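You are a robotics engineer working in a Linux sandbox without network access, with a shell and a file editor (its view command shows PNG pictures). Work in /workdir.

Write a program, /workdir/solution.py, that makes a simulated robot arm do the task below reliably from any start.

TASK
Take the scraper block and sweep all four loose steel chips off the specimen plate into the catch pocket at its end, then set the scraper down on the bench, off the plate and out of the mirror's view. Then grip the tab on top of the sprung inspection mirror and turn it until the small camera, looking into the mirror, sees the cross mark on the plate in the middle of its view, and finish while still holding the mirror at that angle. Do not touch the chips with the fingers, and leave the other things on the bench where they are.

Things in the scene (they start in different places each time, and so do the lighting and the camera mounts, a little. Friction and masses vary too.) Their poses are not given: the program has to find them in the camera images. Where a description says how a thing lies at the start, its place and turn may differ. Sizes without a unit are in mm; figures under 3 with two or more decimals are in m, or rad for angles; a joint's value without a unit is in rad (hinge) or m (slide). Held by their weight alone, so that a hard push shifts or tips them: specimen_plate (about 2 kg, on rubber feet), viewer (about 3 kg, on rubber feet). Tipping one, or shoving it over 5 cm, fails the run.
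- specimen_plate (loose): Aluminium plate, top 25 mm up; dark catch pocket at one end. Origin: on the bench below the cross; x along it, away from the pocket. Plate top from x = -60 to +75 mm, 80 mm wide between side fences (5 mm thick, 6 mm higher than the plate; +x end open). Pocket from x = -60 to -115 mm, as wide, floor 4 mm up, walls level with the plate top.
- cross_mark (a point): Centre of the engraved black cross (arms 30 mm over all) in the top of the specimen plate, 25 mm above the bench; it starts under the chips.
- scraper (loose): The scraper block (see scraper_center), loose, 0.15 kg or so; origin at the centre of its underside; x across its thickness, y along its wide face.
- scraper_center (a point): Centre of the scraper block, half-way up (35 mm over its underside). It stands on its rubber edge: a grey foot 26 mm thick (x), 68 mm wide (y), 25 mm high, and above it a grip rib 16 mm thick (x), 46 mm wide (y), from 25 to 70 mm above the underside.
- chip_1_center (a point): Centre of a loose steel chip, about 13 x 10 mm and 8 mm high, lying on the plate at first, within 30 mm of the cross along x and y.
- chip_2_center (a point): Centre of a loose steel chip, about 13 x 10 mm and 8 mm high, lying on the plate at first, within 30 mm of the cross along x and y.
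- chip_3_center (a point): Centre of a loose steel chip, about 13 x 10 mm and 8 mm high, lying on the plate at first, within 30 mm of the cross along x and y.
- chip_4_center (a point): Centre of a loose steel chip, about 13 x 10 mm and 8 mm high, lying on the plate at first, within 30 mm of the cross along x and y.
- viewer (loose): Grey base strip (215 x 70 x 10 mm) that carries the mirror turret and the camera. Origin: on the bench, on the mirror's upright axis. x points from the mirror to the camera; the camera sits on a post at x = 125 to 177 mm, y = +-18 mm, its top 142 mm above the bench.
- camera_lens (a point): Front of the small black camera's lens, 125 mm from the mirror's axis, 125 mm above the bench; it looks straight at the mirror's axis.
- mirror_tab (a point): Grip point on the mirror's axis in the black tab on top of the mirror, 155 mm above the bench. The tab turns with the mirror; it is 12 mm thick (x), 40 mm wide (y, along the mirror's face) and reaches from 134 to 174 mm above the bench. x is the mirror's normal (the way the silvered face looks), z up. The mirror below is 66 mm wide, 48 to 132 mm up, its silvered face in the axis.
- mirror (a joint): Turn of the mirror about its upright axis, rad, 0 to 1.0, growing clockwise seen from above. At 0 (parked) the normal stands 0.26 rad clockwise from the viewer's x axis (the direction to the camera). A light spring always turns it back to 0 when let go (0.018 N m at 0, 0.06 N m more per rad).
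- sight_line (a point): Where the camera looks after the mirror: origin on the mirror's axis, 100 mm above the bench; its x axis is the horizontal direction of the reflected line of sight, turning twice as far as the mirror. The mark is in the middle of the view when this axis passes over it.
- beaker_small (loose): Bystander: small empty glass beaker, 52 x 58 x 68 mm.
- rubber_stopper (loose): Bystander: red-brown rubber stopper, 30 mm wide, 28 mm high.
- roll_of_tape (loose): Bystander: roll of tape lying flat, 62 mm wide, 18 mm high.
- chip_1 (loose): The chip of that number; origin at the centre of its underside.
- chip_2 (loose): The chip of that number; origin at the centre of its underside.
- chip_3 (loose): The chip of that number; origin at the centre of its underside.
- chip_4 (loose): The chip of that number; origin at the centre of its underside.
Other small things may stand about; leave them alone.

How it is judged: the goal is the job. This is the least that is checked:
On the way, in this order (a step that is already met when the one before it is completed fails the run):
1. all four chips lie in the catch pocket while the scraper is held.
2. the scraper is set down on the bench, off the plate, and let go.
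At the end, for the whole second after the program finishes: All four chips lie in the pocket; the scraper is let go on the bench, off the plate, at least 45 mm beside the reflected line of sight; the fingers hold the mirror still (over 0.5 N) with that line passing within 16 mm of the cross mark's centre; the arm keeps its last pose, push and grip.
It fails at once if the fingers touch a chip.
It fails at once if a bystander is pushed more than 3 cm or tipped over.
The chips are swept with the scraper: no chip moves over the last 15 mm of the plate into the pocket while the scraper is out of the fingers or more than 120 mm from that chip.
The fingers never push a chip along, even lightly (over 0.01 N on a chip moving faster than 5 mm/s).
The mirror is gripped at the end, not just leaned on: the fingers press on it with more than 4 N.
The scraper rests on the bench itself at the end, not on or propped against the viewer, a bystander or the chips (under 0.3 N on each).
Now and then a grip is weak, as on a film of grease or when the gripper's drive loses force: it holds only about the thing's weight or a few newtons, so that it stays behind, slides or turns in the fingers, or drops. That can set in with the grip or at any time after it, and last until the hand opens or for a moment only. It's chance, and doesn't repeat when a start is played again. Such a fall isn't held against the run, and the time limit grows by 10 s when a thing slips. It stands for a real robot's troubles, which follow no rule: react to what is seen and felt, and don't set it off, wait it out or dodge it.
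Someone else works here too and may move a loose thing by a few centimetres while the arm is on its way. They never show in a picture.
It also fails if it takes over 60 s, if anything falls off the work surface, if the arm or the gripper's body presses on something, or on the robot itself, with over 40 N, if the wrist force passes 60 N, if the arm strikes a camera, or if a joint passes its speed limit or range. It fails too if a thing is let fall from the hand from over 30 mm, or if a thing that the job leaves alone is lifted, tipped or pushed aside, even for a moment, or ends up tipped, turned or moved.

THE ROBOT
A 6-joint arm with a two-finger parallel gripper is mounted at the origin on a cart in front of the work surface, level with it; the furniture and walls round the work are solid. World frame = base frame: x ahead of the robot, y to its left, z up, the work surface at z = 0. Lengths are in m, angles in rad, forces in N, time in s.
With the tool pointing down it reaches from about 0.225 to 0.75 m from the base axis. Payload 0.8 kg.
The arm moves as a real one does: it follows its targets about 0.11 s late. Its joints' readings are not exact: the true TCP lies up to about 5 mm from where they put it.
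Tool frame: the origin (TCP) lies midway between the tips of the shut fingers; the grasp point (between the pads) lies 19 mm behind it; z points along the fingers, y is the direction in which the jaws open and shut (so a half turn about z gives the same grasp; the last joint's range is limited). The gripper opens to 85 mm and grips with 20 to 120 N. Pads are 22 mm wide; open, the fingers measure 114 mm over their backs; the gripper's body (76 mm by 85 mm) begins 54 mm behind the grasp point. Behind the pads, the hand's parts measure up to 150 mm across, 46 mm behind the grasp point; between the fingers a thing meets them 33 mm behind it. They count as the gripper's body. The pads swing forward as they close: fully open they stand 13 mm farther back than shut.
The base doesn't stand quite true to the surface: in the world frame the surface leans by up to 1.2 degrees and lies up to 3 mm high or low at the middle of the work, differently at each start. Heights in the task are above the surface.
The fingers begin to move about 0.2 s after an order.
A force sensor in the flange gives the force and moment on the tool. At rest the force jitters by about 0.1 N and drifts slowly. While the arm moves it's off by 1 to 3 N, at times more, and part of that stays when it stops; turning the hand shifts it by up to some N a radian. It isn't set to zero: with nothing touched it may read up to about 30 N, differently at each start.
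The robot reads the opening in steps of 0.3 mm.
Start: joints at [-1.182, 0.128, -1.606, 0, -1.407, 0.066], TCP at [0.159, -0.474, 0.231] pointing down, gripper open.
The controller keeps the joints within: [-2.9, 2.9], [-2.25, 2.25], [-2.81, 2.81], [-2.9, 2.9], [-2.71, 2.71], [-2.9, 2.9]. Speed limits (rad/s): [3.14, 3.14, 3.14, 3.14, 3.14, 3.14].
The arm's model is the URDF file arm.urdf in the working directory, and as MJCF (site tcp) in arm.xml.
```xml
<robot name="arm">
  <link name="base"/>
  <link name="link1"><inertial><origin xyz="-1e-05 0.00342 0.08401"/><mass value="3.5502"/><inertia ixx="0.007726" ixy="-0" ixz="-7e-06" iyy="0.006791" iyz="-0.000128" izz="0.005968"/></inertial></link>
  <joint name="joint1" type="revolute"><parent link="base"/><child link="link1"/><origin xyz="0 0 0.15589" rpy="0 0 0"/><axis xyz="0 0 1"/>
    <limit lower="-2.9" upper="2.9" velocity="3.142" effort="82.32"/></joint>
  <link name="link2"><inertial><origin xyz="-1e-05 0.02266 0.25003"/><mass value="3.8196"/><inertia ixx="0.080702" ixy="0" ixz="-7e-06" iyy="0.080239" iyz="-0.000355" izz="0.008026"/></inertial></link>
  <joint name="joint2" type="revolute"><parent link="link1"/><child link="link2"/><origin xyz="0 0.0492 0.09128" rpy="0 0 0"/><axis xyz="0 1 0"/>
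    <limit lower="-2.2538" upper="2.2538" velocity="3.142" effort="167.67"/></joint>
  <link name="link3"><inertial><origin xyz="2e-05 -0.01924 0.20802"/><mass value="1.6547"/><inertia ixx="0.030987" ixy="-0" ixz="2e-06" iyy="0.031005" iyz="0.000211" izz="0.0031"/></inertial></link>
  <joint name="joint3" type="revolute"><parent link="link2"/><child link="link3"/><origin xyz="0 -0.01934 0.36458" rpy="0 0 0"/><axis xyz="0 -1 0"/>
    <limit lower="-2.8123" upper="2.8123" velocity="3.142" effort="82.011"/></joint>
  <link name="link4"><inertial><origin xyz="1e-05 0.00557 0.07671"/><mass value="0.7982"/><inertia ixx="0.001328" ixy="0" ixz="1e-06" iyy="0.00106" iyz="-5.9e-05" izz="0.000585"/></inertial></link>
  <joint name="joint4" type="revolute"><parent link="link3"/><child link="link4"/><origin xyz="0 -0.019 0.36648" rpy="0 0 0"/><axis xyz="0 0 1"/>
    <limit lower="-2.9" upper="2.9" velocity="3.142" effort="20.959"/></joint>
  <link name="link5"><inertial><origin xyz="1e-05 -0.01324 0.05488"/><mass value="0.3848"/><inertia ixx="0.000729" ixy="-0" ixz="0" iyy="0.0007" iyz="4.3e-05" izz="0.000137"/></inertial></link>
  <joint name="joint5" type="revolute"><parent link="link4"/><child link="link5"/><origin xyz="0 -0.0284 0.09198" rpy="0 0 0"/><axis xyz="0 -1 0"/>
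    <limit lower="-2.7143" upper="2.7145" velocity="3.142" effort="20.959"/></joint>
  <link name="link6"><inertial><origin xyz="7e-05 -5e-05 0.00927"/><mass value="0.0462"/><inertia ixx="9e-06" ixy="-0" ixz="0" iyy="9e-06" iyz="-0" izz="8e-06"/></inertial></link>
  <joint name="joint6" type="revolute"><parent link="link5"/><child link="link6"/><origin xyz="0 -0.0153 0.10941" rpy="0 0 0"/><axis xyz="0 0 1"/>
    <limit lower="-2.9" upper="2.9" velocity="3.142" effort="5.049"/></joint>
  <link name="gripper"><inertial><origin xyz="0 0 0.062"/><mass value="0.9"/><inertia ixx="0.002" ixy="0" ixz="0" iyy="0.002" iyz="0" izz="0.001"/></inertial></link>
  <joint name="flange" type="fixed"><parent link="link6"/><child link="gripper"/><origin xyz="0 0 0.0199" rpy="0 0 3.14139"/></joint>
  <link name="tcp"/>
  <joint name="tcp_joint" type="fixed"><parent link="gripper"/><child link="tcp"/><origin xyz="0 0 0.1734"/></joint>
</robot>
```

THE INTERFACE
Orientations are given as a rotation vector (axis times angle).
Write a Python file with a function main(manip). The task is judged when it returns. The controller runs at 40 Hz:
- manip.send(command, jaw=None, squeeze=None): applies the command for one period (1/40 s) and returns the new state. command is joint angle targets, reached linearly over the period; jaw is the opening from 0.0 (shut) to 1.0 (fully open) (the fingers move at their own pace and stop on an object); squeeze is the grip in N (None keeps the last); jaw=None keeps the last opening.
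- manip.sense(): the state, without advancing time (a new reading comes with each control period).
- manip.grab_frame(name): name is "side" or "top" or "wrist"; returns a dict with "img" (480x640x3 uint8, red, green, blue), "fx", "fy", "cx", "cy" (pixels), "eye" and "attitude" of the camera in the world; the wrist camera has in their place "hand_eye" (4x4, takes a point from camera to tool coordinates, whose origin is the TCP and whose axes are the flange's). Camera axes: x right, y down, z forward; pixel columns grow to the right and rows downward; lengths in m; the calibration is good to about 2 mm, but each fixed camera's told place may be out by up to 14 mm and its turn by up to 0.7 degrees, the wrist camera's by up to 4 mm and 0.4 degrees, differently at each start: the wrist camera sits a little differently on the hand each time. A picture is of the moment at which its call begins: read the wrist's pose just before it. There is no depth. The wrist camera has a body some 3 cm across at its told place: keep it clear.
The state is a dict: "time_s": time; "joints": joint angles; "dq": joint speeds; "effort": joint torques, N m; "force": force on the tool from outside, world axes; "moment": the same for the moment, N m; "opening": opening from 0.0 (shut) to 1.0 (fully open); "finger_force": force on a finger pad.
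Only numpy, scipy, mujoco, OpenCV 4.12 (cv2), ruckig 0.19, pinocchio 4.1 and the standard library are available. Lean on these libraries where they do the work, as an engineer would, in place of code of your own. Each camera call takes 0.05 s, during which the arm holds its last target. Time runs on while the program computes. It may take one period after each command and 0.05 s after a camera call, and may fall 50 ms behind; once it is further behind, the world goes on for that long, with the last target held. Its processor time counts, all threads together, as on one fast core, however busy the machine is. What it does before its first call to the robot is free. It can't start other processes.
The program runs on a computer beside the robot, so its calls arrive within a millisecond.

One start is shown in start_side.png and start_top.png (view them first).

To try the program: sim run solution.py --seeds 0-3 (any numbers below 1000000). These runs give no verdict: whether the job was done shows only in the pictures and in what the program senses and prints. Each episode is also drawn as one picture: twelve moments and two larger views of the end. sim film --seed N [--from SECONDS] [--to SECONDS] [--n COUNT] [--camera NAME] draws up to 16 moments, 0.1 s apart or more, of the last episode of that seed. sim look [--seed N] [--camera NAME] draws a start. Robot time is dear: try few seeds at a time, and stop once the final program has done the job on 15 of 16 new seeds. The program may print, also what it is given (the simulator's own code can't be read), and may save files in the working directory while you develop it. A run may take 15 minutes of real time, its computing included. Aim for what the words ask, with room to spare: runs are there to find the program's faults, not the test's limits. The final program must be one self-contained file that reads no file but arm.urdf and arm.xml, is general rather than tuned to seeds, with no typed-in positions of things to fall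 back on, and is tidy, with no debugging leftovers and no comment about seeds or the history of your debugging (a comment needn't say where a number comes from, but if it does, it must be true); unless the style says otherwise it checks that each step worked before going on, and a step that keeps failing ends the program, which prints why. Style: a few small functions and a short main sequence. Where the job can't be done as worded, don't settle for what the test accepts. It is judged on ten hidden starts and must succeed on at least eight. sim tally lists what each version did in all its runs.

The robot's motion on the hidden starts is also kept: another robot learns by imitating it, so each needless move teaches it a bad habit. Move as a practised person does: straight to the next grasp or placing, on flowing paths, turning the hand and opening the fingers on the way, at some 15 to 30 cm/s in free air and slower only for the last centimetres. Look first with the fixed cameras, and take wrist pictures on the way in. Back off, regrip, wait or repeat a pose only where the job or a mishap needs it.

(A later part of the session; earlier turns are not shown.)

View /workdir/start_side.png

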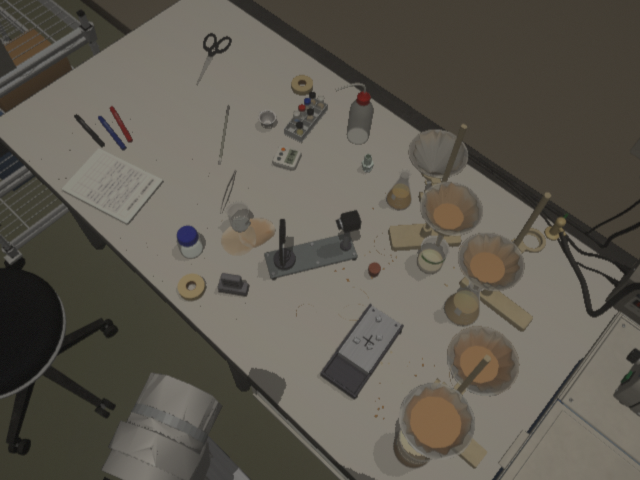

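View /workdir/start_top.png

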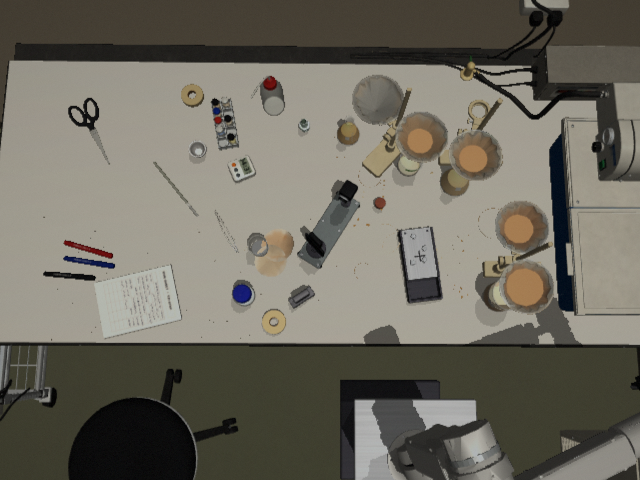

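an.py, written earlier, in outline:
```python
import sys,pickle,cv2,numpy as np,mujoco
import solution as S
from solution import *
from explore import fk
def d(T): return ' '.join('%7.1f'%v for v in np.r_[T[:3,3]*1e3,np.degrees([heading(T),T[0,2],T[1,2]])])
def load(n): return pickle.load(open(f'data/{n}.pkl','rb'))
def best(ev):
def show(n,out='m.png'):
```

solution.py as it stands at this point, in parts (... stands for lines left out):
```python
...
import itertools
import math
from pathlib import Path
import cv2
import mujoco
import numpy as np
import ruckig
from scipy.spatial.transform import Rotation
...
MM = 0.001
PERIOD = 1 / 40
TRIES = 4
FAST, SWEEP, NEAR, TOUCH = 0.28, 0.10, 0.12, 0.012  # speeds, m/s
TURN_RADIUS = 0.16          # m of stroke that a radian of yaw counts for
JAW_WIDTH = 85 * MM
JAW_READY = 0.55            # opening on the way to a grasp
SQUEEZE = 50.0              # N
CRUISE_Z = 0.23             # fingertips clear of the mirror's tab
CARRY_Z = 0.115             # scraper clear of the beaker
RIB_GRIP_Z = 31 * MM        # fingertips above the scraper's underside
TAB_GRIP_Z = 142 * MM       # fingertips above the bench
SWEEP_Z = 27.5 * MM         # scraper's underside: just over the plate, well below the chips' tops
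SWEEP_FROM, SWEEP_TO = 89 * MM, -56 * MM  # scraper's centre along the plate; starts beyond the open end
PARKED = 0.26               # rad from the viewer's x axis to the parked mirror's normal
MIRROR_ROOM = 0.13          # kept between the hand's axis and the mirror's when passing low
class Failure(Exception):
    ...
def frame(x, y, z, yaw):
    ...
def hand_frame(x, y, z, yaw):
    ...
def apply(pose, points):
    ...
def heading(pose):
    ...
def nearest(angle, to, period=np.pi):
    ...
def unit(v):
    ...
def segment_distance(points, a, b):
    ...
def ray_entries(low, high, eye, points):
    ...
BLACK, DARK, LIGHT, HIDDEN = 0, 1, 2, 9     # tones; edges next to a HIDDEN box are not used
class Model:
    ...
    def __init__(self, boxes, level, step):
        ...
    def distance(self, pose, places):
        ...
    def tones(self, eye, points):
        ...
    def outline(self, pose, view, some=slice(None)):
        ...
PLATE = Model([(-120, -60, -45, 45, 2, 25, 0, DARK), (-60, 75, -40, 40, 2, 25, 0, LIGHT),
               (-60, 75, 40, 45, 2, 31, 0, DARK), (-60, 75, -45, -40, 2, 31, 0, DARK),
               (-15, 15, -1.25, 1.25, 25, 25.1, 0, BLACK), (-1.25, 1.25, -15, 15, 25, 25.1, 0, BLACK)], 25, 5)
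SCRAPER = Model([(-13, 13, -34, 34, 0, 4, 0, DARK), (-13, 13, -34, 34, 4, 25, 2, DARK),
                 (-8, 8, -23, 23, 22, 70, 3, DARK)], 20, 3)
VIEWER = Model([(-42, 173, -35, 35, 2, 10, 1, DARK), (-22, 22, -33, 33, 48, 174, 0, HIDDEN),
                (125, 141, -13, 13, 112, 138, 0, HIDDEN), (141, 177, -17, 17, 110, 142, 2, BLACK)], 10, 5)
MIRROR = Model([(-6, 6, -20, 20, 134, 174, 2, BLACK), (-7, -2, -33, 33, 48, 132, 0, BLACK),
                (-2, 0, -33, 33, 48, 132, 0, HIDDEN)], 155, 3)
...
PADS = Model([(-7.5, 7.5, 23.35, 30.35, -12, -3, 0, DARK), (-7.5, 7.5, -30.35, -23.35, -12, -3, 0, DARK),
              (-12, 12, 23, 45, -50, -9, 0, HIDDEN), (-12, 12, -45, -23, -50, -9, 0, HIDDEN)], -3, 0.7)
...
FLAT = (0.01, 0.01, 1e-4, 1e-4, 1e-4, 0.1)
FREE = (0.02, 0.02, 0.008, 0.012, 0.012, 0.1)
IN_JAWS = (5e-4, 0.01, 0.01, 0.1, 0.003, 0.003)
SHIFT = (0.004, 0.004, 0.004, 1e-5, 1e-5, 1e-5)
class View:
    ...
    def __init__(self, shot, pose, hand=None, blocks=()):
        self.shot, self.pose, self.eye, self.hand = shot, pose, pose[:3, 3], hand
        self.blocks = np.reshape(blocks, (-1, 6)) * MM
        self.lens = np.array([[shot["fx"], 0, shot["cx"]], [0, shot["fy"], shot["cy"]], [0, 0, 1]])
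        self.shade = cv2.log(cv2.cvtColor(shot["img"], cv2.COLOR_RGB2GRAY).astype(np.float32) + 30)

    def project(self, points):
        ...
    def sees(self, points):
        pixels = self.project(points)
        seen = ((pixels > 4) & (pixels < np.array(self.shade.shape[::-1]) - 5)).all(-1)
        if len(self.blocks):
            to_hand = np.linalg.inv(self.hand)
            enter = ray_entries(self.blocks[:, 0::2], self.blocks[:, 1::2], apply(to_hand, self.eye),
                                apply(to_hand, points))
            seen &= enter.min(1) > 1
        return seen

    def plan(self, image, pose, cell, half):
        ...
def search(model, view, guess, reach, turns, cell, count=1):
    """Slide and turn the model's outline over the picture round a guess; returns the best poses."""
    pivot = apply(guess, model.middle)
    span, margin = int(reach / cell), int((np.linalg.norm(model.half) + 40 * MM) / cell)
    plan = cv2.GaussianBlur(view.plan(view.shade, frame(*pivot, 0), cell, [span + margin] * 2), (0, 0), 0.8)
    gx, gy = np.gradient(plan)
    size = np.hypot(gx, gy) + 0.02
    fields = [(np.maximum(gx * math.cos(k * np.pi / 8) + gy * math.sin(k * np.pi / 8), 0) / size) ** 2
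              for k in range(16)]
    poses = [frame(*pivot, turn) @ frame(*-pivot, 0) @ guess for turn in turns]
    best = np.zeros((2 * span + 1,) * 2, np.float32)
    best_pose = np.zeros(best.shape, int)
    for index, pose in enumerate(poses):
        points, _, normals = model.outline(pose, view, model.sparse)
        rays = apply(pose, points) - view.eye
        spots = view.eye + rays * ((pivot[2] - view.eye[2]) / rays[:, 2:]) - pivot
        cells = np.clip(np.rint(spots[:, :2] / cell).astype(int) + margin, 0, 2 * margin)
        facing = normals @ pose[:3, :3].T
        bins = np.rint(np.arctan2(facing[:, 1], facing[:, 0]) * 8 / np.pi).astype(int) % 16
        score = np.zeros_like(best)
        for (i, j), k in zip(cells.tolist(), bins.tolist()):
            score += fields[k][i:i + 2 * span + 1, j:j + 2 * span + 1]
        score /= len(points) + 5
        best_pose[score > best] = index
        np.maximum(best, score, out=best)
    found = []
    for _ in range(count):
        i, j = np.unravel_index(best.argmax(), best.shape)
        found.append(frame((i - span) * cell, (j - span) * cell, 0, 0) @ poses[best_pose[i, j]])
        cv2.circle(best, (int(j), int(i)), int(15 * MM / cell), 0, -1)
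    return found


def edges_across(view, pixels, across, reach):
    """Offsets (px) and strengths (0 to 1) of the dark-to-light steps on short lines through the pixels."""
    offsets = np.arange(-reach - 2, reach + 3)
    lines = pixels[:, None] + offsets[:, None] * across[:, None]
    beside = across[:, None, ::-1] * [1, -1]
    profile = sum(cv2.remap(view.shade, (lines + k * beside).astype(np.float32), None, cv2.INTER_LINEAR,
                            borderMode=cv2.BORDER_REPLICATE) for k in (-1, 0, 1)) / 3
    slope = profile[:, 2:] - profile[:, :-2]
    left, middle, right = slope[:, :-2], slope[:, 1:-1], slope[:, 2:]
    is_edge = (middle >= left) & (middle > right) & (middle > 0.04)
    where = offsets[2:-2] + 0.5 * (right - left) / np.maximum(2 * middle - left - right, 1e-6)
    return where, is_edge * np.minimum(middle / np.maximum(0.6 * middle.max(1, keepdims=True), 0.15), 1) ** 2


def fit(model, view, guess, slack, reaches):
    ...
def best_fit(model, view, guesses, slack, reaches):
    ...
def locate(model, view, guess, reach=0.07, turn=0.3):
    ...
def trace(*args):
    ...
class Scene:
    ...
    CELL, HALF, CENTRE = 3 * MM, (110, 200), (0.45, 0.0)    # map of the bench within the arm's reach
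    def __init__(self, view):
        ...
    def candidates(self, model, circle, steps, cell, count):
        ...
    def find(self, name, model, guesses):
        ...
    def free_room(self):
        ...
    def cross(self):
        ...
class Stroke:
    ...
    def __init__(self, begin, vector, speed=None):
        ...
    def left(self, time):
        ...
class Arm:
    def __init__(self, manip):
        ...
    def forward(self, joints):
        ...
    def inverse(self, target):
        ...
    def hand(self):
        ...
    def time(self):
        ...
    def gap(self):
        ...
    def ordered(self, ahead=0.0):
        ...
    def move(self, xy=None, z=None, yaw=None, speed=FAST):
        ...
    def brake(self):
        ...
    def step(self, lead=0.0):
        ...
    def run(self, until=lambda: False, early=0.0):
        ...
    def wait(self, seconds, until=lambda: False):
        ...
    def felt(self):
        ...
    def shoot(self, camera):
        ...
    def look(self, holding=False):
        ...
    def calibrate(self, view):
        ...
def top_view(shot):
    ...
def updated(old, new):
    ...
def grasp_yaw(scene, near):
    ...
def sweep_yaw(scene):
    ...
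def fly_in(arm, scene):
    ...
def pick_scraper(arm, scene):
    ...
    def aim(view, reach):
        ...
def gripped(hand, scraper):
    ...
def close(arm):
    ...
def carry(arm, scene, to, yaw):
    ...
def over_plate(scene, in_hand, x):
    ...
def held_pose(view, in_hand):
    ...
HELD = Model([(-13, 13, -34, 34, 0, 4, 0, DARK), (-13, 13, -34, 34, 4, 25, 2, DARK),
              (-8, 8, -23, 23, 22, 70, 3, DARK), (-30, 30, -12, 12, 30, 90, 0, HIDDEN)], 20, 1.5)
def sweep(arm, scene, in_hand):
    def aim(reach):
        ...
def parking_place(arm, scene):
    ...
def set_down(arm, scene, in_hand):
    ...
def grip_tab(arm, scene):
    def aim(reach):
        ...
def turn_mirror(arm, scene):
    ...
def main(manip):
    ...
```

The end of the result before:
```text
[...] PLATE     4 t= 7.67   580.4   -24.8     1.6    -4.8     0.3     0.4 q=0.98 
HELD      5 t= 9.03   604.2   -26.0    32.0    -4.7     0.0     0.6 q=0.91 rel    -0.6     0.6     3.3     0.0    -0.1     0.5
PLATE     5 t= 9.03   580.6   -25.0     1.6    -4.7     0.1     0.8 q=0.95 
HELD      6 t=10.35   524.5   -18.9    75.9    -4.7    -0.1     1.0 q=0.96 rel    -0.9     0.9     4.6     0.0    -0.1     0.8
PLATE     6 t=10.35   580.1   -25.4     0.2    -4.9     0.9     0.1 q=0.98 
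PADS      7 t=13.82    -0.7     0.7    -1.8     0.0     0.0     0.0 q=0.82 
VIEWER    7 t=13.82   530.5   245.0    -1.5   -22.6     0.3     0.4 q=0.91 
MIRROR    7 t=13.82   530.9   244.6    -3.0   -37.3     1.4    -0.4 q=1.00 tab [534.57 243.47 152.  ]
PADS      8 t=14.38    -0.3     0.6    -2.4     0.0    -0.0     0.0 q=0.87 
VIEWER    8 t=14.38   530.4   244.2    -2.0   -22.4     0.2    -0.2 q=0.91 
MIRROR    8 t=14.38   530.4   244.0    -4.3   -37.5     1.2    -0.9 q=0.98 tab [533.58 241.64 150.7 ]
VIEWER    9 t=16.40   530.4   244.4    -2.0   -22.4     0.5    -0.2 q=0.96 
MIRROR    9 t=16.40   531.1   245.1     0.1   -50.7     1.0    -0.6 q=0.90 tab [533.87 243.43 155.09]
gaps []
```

```bash
cd /workdir; python3 - <<'E'
s=open('solution.py').read()
s=s.replace("""self.shade = cv2.log(cv2.cvtColor(shot["img"], cv2.COLOR_RGB2GRAY).astype(np.float32) + 30)""","""self.grey = cv2.cvtColor(shot["img"], cv2.COLOR_RGB2GRAY).astype(np.float32) + 30""")
s=s.replace("self.shade.shape","self.grey.shape").replace("view.plan(view.shade, frame(*pivot, 0), cell, [span + margin] * 2)","cv2.log(view.plan(view.grey, frame(*pivot, 0), cell, [span + margin] * 2))").replace("view.shade","view.grey")
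s=s.replace("""    is_edge = (middle >= left) & (middle > right) & (middle > 0.04)
""","""    contrast = middle / profile[:, 2:-2]
    is_edge = (middle >= left) & (middle > right) & (contrast > 0.04)
""").replace("np.minimum(middle / np.maximum(0.6 * middle.max(1, keepdims=True), 0.15), 1)","np.minimum(contrast / np.maximum(0.6 * contrast.max(1, keepdims=True), 0.15), 1)")
open('solution.py','w').write(s)
E
cat > re.py.txt <<'E'
E
cat > refit.py <<'E'
from an import *
names=sys.argv[1:];crops=[]
for n in names:
    log,fr,ev=load(n);print(n)
    for name,k,pose,hand,blocks,g,T,q in best(ev):
        if k==0 or q<.5: continue
        v=View(fr[k],pose,hand,blocks/MM);M=getattr(S,name)
        if name=='PADS': T2,q2=fit(M,v,np.eye(4),SHIFT,(20,10,5,3))
        elif name=='HELD': T2,q2=fit(M,v,g,IN_JAWS,(12,6,3))
        else: T2,q2=fit(M,v,frame(*T[:3,3],heading(T)),FREE,(9,5,3))
        print('%-8s %2d'%(name,k),d(np.linalg.inv(g)@T2 if name=='HELD' else T2),'q=%.2f'%q2,apply(T2,[0,0,.155])*1e3 if name=='MIRROR' else '')
        if name=='PLATE' and k==6:
            crops.append(v.plan((255*(fr[k]['img']/200.).clip(0,1)**.6).astype(np.uint8),T@frame(-.085,0,.012,0),.00025,(150,190)))
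cv2.imwrite('m.png',np.vstack([np.hstack(crops[:3]),np.hstack(crops[3:6])])[...,::-1])
E
rm re.py.txt; python3 refit.py r214883481 r214963941 r214956448 r214960469 r214969685 r214986223
```

View /workdir/m.png

View /workdir/data/r214956448.png

```text
r214883481
PADS      1    -1.3    -0.1    -2.5     0.0     0.0     0.0 q=0.87 
SCRAPER   1   381.4   308.4     4.2    18.8     0.5     0.7 q=0.88 
VIEWER    1   537.6   397.7     0.1   -20.6     0.0     0.0 q=0.73 
PADS      2    -1.3    -0.1    -2.5     0.0    -0.0     0.0 q=0.87 
SCRAPER   2   383.1   308.0    -0.5    19.1     0.8     0.3 q=0.94 
HELD      3     0.8    -0.5    -1.2    -0.0    -0.1    -0.8 q=0.97 
PLATE     3   455.3    70.6    -1.5   -19.2     0.4    -0.3 q=0.96 
HELD      4     0.8    -0.7    -1.8    -0.1    -0.1    -0.6 q=0.97 
PLATE     4   455.5    70.8    -1.3   -19.2     0.5    -0.5 q=0.98 
HELD      5     0.8    -0.5    -1.7    -0.0    -0.1    -1.2 q=0.98 
PLATE     5   456.1    70.4    -1.0   -19.2     0.2    -0.1 q=0.82 
HELD      6     0.3     0.1    -0.0    -0.1    -0.1    -1.8 q=0.81 
PLATE     6   455.5    69.9    -2.5   -19.3     0.6    -0.7 q=0.98 
PADS      7    -1.3    -0.1    -2.5     0.0    -0.0     0.0 q=0.87 
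VIEWER    7   535.4   399.6    -1.7   -20.3     0.2    -0.2 q=0.91 
MIRROR    7   535.6   399.3    -2.8   -35.0     0.7    -0.9 q=0.99 [537.48 396.97 152.2 ]
PADS      8    -1.2    -0.1    -2.6     0.0    -0.0     0.0 q=0.86 
VIEWER    8   535.4   399.2    -2.6   -20.2    -0.3    -0.4 q=0.89 
MIRROR    8   534.8   398.3    -4.3   -35.3     0.7    -1.1 q=0.97 [536.75 395.33 150.69]
VIEWER    9   545.2   396.2    -3.2   -20.3     0.3    -0.1 q=0.95 
MIRROR    9   535.3   399.2    -5.4   -61.6     0.2    -0.1 q=0.69 [535.73 398.93 149.57]
r214963941
PADS      1    -2.4    -0.5    -0.7     0.0     0.0     0.0 q=0.81 
SCRAPER   1   398.4   330.3    -3.8   142.8     0.1     0.0 q=0.98 
VIEWER    1   502.0   213.1    -6.4   -26.2    -0.0     0.1 q=0.95 
PADS      2    -1.9    -1.0    -2.1     0.0    -0.0     0.0 q=0.88 
SCRAPER   2   415.4   319.5    -9.1   143.0    -0.1    -0.9 q=0.96 
HELD      3     0.5     0.8     3.4    -0.1    -0.1     0.3 q=0.99 
PLATE     3   462.3   -11.5    -8.5   -16.5    -0.2    -1.0 q=0.95 
HELD      4     0.6     0.7     3.1    -0.1    -0.1     0.5 q=0.98 
PLATE     4   462.1   -10.7    -8.7   -16.5    -0.2    -0.9 q=0.98 
HELD      5     0.4     0.9     3.6    -0.1    -0.1     0.1 q=0.99 
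PLATE     5   461.4   -11.3    -8.9   -16.6     0.3    -1.0 q=0.85 
HELD      6     0.3     1.0     4.3    -0.1    -0.1     0.5 q=0.99 
PLATE     6   462.1   -12.1    -7.8   -16.5    -0.1    -1.0 q=0.95 
PADS      7    -1.2    -0.7    -1.1     0.0     0.0     0.0 q=0.72 
VIEWER    7   502.3   213.4    -5.0   -26.4     0.3    -0.3 q=0.81 
MIRROR    7   502.2   211.6   -16.2   -41.0     0.1    -1.3 q=0.96 [502.41 208.15 138.72]
PADS      8    -2.0    -0.8    -1.5     0.0     0.0     0.0 q=0.88 
VIEWER    8   502.1   214.8    -5.1   -26.3     0.6     0.1 q=0.92 
MIRROR    8   501.4   214.1    -9.1   -41.2     0.1    -1.0 q=0.98 [501.58 211.41 145.87]
VIEWER    9   501.4   215.1    -5.6   -26.2     0.2    -0.1 q=0.95 
MIRROR    9   501.8   215.4    -5.3   -63.1     0.3    -0.1 q=0.82 [502.54 215.06 149.75]
r214956448
PADS      1     0.1    -0.8    -1.6     0.0    -0.0     0.0 q=0.87 
SCRAPER   1   411.3   226.1   -11.1    47.4    -0.1    -0.5 q=0.95 
VIEWER    1   564.5   317.5     0.0   -23.8     0.1     0.0 q=0.92 
PADS      2     0.2    -0.8    -1.7     0.0    -0.0     0.0 q=0.87 
SCRAPER   2   412.1   225.3   -11.3    47.2    -0.1    -0.1 q=0.97 
HELD      3    -0.3     0.1     3.2     0.0    -0.1     0.7 q=0.98 
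PLATE     3   465.7   -27.3    -7.6     3.3    -0.7     0.0 q=0.93 
HELD      4    -0.2     0.0     3.0    -0.0    -0.1     0.7 q=0.99 
PLATE     4   465.9   -27.0    -7.2     3.3    -0.7    -0.0 q=0.88 
HELD      5    -0.3     0.2     3.3    -0.1    -0.1     0.6 q=0.96 
PLATE     5   466.0   -27.4    -7.9     3.2    -0.5    -0.0 q=0.77 
HELD      6    -0.5     0.2     3.6     0.0    -0.0     0.8 q=0.70 
PLATE     6   466.1   -27.7    -8.1     3.2    -0.5    -0.1 q=0.95 
PADS      7     0.1    -0.8    -1.6     0.0    -0.0     0.0 q=0.87 
VIEWER    7   566.0   321.7    -4.7   -24.5    -0.2    -0.1 q=0.85 
MIRROR    7   568.4   325.7     6.5   -39.6    -0.3     0.5 q=0.84 [567.63 327.04 161.53]
PADS      8     0.1    -0.7    -1.6     0.0    -0.0     0.0 q=0.88 
VIEWER    8   566.3   320.9    -6.6   -24.4    -0.3    -0.0 q=0.85 
MIRROR    8   563.0   318.7    -9.0   -39.3     0.0    -0.1 q=0.96 [563.09 318.52 146.02]
VIEWER    9   565.6   322.0    -7.2   -24.5    -0.4     0.2 q=0.95 
MIRROR    9   566.0   322.6    -2.3   -65.2    -0.4    -0.2 q=0.88 [564.78 321.9  152.68]
r214960469
PADS      1    -1.2    -1.7     0.3    -0.0    -0.0     0.0 q=0.93 
SCRAPER   1   407.7   276.0    -0.7   148.7     0.3     0.1 q=0.99 
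PADS      2    -1.2    -1.7     0.3    -0.0    -0.0     0.0 q=0.95 
SCRAPER   2   407.7   275.1    -3.7   148.7     1.1    -0.3 q=0.98 
HELD      3     0.5     0.9     3.0     0.0    -0.0     0.1 q=0.99 
PLATE     3   543.7    86.1    -0.6   -16.5     0.9     0.5 q=0.99 
HELD      4     0.5     0.9     3.0     0.0    -0.0     0.1 q=0.99 
PLATE     4   544.0    86.4     0.3   -16.4     0.4     0.7 q=0.99 
HELD      5     0.5     0.9     3.0     0.1    -0.0    -0.0 q=0.95 
PLATE     5   544.4    86.1     0.3   -16.4     0.5     1.0 q=0.94 
HELD      6     0.3     1.1     3.7     0.0    -0.0     0.3 q=0.96 
PLATE     6   543.8    85.8    -0.9   -16.6     1.1     0.3 q=0.96 
PADS      7    -1.1    -1.7     0.3    -0.0    -0.0     0.0 q=0.94 
VIEWER    7   575.9   265.6    -3.2   -20.6     0.2    -0.1 q=0.93 
MIRROR    7   576.7   264.8    -7.2   -35.4     1.2    -0.0 q=0.99 [579.94 264.65 147.74]
PADS      8    -1.3    -1.7     0.3    -0.0    -0.0     0.0 q=0.81 
VIEWER    8   575.8   265.3    -4.6   -20.6     0.3     0.0 q=0.90 
MIRROR    8   575.9   265.5    -7.5   -35.8     0.9    -0.7 q=0.94 [578.47 263.72 147.49]
VIEWER    9   576.0   265.1    -4.4   -20.6     0.5    -0.2 q=0.95 
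MIRROR    9   580.2   267.8    -1.4   -59.7     0.1    -0.1 q=0.93 [580.58 267.44 153.63]
r214969685
PADS      1    -0.3    -0.4    -0.0    -0.0    -0.0     0.0 q=0.96 
SCRAPER   1   462.9   208.2    -8.4    56.7     0.4    -0.4 q=1.00 
VIEWER    1   551.0   382.8    -0.0   -23.7     0.1    -0.0 q=0.69 
PADS      2    -0.6    -0.4     0.1    -0.0    -0.0     0.0 q=0.95 
SCRAPER   2   462.0   208.1    -6.7    56.6     0.2    -0.6 q=0.97 
HELD      3     0.2    -0.4     1.0    -0.1    -0.0     0.1 q=0.99 
PLATE     3   529.3    45.6    -7.8    -8.7     0.2    -0.6 q=0.99 
HELD      4     0.2    -0.4     0.7    -0.0    -0.1    -0.1 q=0.98 
PLATE     4   529.8    45.9    -7.0    -8.7    -0.2    -0.4 q=0.95 
HELD      5     0.1    -0.2     1.7    -0.1    -0.0     0.0 q=0.99 
PLATE     5   529.8    45.3    -7.2    -8.7     0.1    -0.6 q=0.82 
HELD      6     0.0    -0.1     1.7    -0.1    -0.1    -0.0 q=0.98 
PLATE     6   529.7    44.5    -7.6    -8.8     0.5    -1.0 q=0.99 
PADS      7    -0.2    -0.4    -0.1    -0.0    -0.0     0.0 q=0.98 
VIEWER    7   551.5   383.1    -4.1   -22.2     0.2    -0.5 q=0.92 
MIRROR    7   551.4   382.6    -6.6   -36.9     0.4    -1.0 q=0.99 [552.53 379.75 148.35]
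PADS      8    -0.7    -0.3     0.2    -0.0    -0.0     0.0 q=0.97 
VIEWER    8   551.3   383.2    -4.5   -22.1    -0.1    -0.4 q=0.90 
MIRROR    8   550.6   382.6    -6.1   -37.0     0.4    -1.2 q=0.97 [551.74 379.27 148.85]
VIEWER    9   551.2   382.5    -5.8   -22.1     0.0    -0.0 q=0.94 
MIRROR    9   551.8   382.4    -5.2   -58.1     0.4    -0.4 q=0.86 [552.92 381.32 149.82]
r214986223
PADS      1    -0.3     0.6    -2.1     0.0    -0.0     0.0 q=0.89 
SCRAPER   1   400.6   212.5     1.9   135.0     0.1    -0.2 q=1.00 
PADS      2    -0.3     0.6    -2.2     0.0    -0.0     0.0 q=0.87 
SCRAPER   2   400.2   211.3    -0.7   134.9     1.0    -0.8 q=0.99 
HELD      3    -0.6     0.7     3.7     0.0    -0.1     0.6 q=0.99 
PLATE     3   579.7   -25.0     0.2    -4.9     0.9     0.1 q=1.00 
HELD      4    -0.6     0.7     3.5     0.0    -0.1     0.5 q=0.99 
PLATE     4   580.3   -24.7     1.3    -4.7     0.3     0.2 q=0.98 
HELD      5    -0.6     0.7     3.7     0.0    -0.1     0.5 q=0.91 
PLATE     5   580.5   -25.0     1.2    -4.7     0.3     0.5 q=0.94 
HELD      6    -0.9     1.0     4.8     0.0    -0.1     0.8 q=0.96 
PLATE     6   580.0   -25.2     0.2    -4.9     1.1    -0.2 q=0.99 
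PADS      7    -0.5     0.7    -1.8     0.0     0.0     0.0 q=0.81 
VIEWER    7   530.5   245.1    -1.2   -22.6     0.3     0.3 q=0.91 
MIRROR    7   530.8   244.8    -2.1   -37.4     1.4    -0.4 q=0.99 [534.61 243.57 152.8 ]
PADS      8    -0.3     0.6    -2.3     0.0    -0.0     0.0 q=0.87 
VIEWER    8   530.4   244.3    -1.7   -22.4     0.2    -0.1 q=0.89 
MIRROR    8   530.0   242.5   -11.0   -37.2     1.0    -0.2 q=0.71 [532.64 242.02 143.96]
VIEWER    9   530.5   244.5    -1.7   -22.4     0.6    -0.2 q=0.94 
MIRROR    9   531.8   244.3    -1.1   -50.6    -0.1     0.1 q=0.65 [531.49 244.58 153.86]
```

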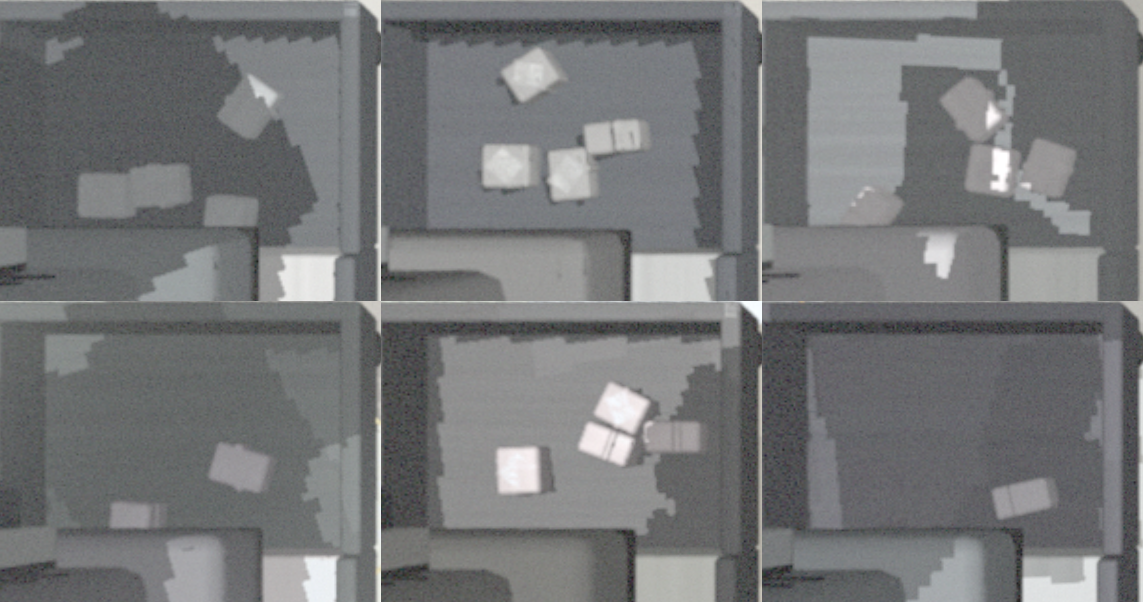

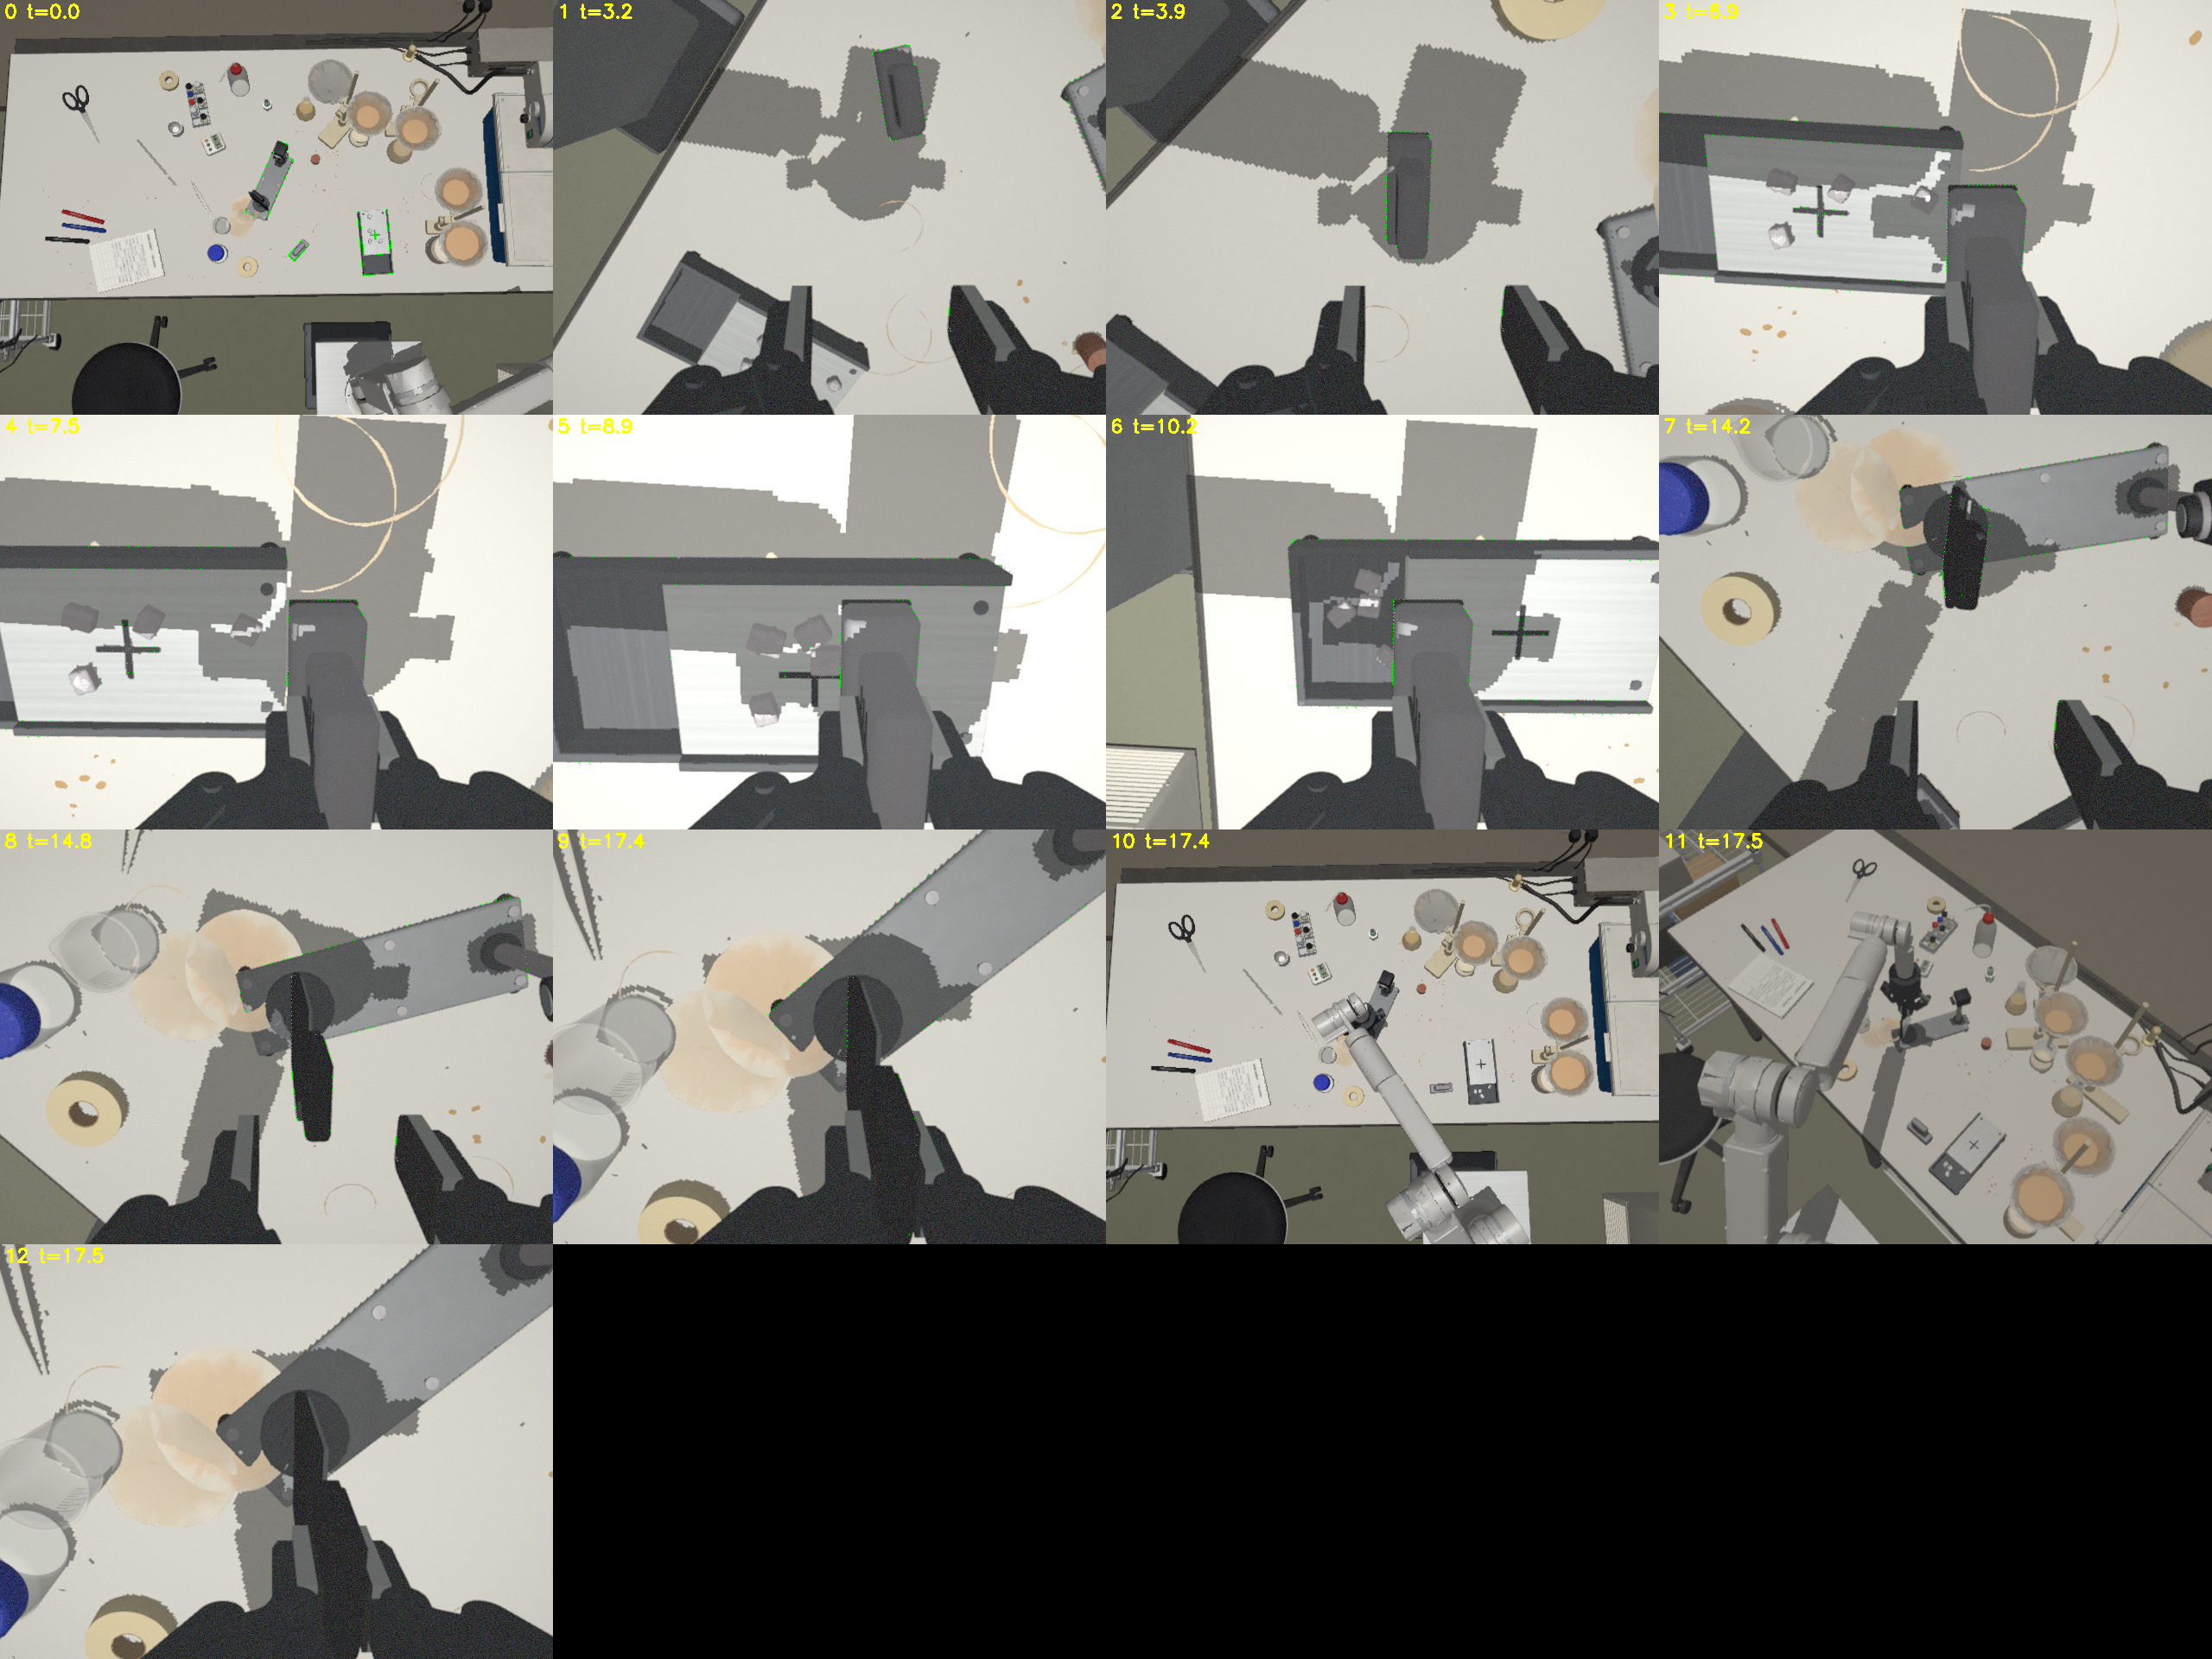

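```bash
cd /workdir; cat > dims.py <<'E'
from an import *
from scipy.optimize import minimize
R='r214883481 r214963941 r214956448 r214960469 r214969685 r214986223'.split()
def cost(M,v,T,slack,reach=(4,3)):
    T,q=fit(M,v,T,slack,reach);P,A,N=M.outline(T,v)
    px,ah,asd=(v.project(apply(T,P+MM*x)) for x in(0,A,N));ac=unit((ah-px)[:,::-1]*[1,-1]);ac*=np.sign(((asd-px)*ac).sum(1,keepdims=True))
    w,s=edges_across(v,px,ac,3);return 1-np.mean((s/(1+(w/.5)**2)).max(1)),T
data={}
for n in R:
    log,fr,ev=load(n)
    b={(e[0],e[1]):e for e in best(ev)}
    for name,k,pose,hand,blocks,g,T,q in b.values():
        if k and q>.9 and k!=9 and not(name=='MIRROR' and abs(T[2,3]-b['VIEWER',k][6][2,3])>.006): data.setdefault(name,[]).append((View(fr[k],pose,hand,blocks/MM),T,b.get(('VIEWER',k),[0]*7)[6]))
def scr(p): return Model([(-p[0],p[0],-p[1],p[1],0,p[2],0,DARK),(-13,13,-34,34,p[2]-p[5],25,p[3],DARK),(-8,8,-23,23,15,70,p[4],DARK)],20,2)
def mir(p): return Model([(-6,6,-20,20,134,174,p[0],BLACK),(p[1],p[2],-p[3],p[3],p[4],p[5],p[6],BLACK),(p[2],0,-33,33,48,132,0,HIDDEN)],155,2)
def vw(p): return Model([(p[0],p[0]+215,-35,35,p[1],10,p[2],DARK),(-22,22,-33,33,48,174,0,HIDDEN),(125,177,-18,18,108,142,0,HIDDEN)],10,5)
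for name,mk,p in(('SCRAPER',scr,[13,34,4,2,3,0]),('MIRROR',mir,[2,-7,-2,33,48,132,0]),('VIEWER',vw,[-42,2,1])):
    p=np.array(p,float);f=lambda p:np.mean([cost(mk(p),v,T,FREE)[0] for v,T,_ in data[name]]);c=f(p);print(name,c)
    for st in(1,1,.5,.5):
        for i in range(len(p)):
            for sg in(1,-1):
                while True:
                    q=p.copy();q[i]+=sg*st;c2=f(q)
                    if c2<c-1e-3:p,c=q,c2
                    else:break
    print(p,c)
    for v,T,V in data[name]:
        T2=cost(mk(p),v,T,FREE)[1];print('  ',d(T2),d(np.linalg.inv(V)@T2) if name=='MIRROR' else '')
E
python3 dims.py; python3 -c "
from an import *
log,fr,ev=load('r214969685');l2,f2,_=load('r214963941')
g=lambda i,x,y,w,h:cv2.resize((255*(i[y:y+h,x:x+w]/200.).clip(0,1)**.55).astype(np.uint8),None,fx=4,fy=4,interpolation=cv2.INTER_CUBIC)
cv2.imwrite('m.png',np.hstack([g(fr[2]['img'],300,130,110,220),g(f2[2]['img'],280,130,170,220),g(fr[4]['img'],320,200,130,220)])[...,::-1])"
```

View /workdir/m.png

```text
SCRAPER 0.18136088096901748
[13. 34.  6.  2.  3.  0.] 0.17478782412640137
     381.3   308.3     4.2    18.7     0.9     1.0 
     383.4   307.8    -1.9    19.1     0.9    -0.1 
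     398.4   330.3    -3.8   142.8     0.2    -0.0 
     415.4   319.4    -9.8   143.0    -0.1    -1.2 
     411.5   226.0   -11.7    47.4    -0.1    -0.5 
     412.0   225.3   -11.2    47.2    -0.2    -0.1 
     407.6   275.8    -2.4   148.7     0.8    -0.4 
     407.7   274.9    -4.3   148.6     1.1    -0.3 
     463.1   208.2    -9.4    56.7     0.7    -0.6 
     462.0   208.1    -7.3    56.6     0.5    -0.7 
     400.6   212.5     1.6   134.9     0.3    -0.3 
     400.1   211.3    -1.0   134.9     1.0    -0.9 
MIRROR 0.21805200266972605
[  4.  -8.  -3.  32.  49. 131.   2.] 0.11637022469496419
     536.8   399.7     2.7   -35.1     0.4    -0.5     1.2     0.7     4.6   -14.8     0.3    -0.1
     536.4   398.9     0.8   -35.1     0.5    -0.6     1.0     0.2     3.7   -15.0     0.9     0.2
     503.1   214.4    -5.0   -41.0    -0.2    -0.6     1.1     0.1     0.1   -14.7    -0.5    -1.0
     565.6   320.2    -3.5   -39.1    -0.4     0.2    -0.4    -0.8     3.5   -14.8    -0.1     0.3
     576.4   264.9    -0.0   -35.6     1.1     0.6     0.6    -0.4     3.4   -15.1     0.6     1.0
     577.2   265.6    -2.1   -35.5     0.9     0.1     1.2     0.8     2.8   -15.0     0.6     0.3
     552.8   383.2    -0.6   -37.0     0.1    -0.8     1.1     0.7     3.8   -14.8     0.0    -0.3
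     552.6   383.6    -1.9   -37.0     0.0    -1.1     1.1     1.1     3.0   -14.9     0.4    -0.5
     532.2   245.1     3.1   -37.6     1.1    -0.2     1.5     0.7     4.6   -15.0     1.0    -0.3
     532.1   245.0     2.0   -37.4     1.1    -0.3     1.3     1.4     3.9   -15.0     0.9     0.2
VIEWER 0.21721518857725575
[-42.   1.   1.] 0.21482302220400004
     535.4   399.5    -1.4   -20.3     0.3    -0.3 
     502.2   212.1    -8.3   -26.2    -0.0    -0.0 
     502.3   214.7    -4.0   -26.3     1.1    -0.2 
     564.9   317.8     0.1   -23.8     0.1     0.0 
     575.8   265.5    -3.7   -20.6     0.6    -0.0 
     575.8   265.2    -4.6   -20.6     0.3    -0.3 
     551.5   383.1    -3.9   -22.2     0.3    -0.5 
     551.2   383.1    -4.9   -22.1    -0.4    -0.8 
     530.5   244.9    -0.1   -22.6     0.9     0.9 
     530.3   244.2    -1.8   -22.4     0.2    -0.4
```

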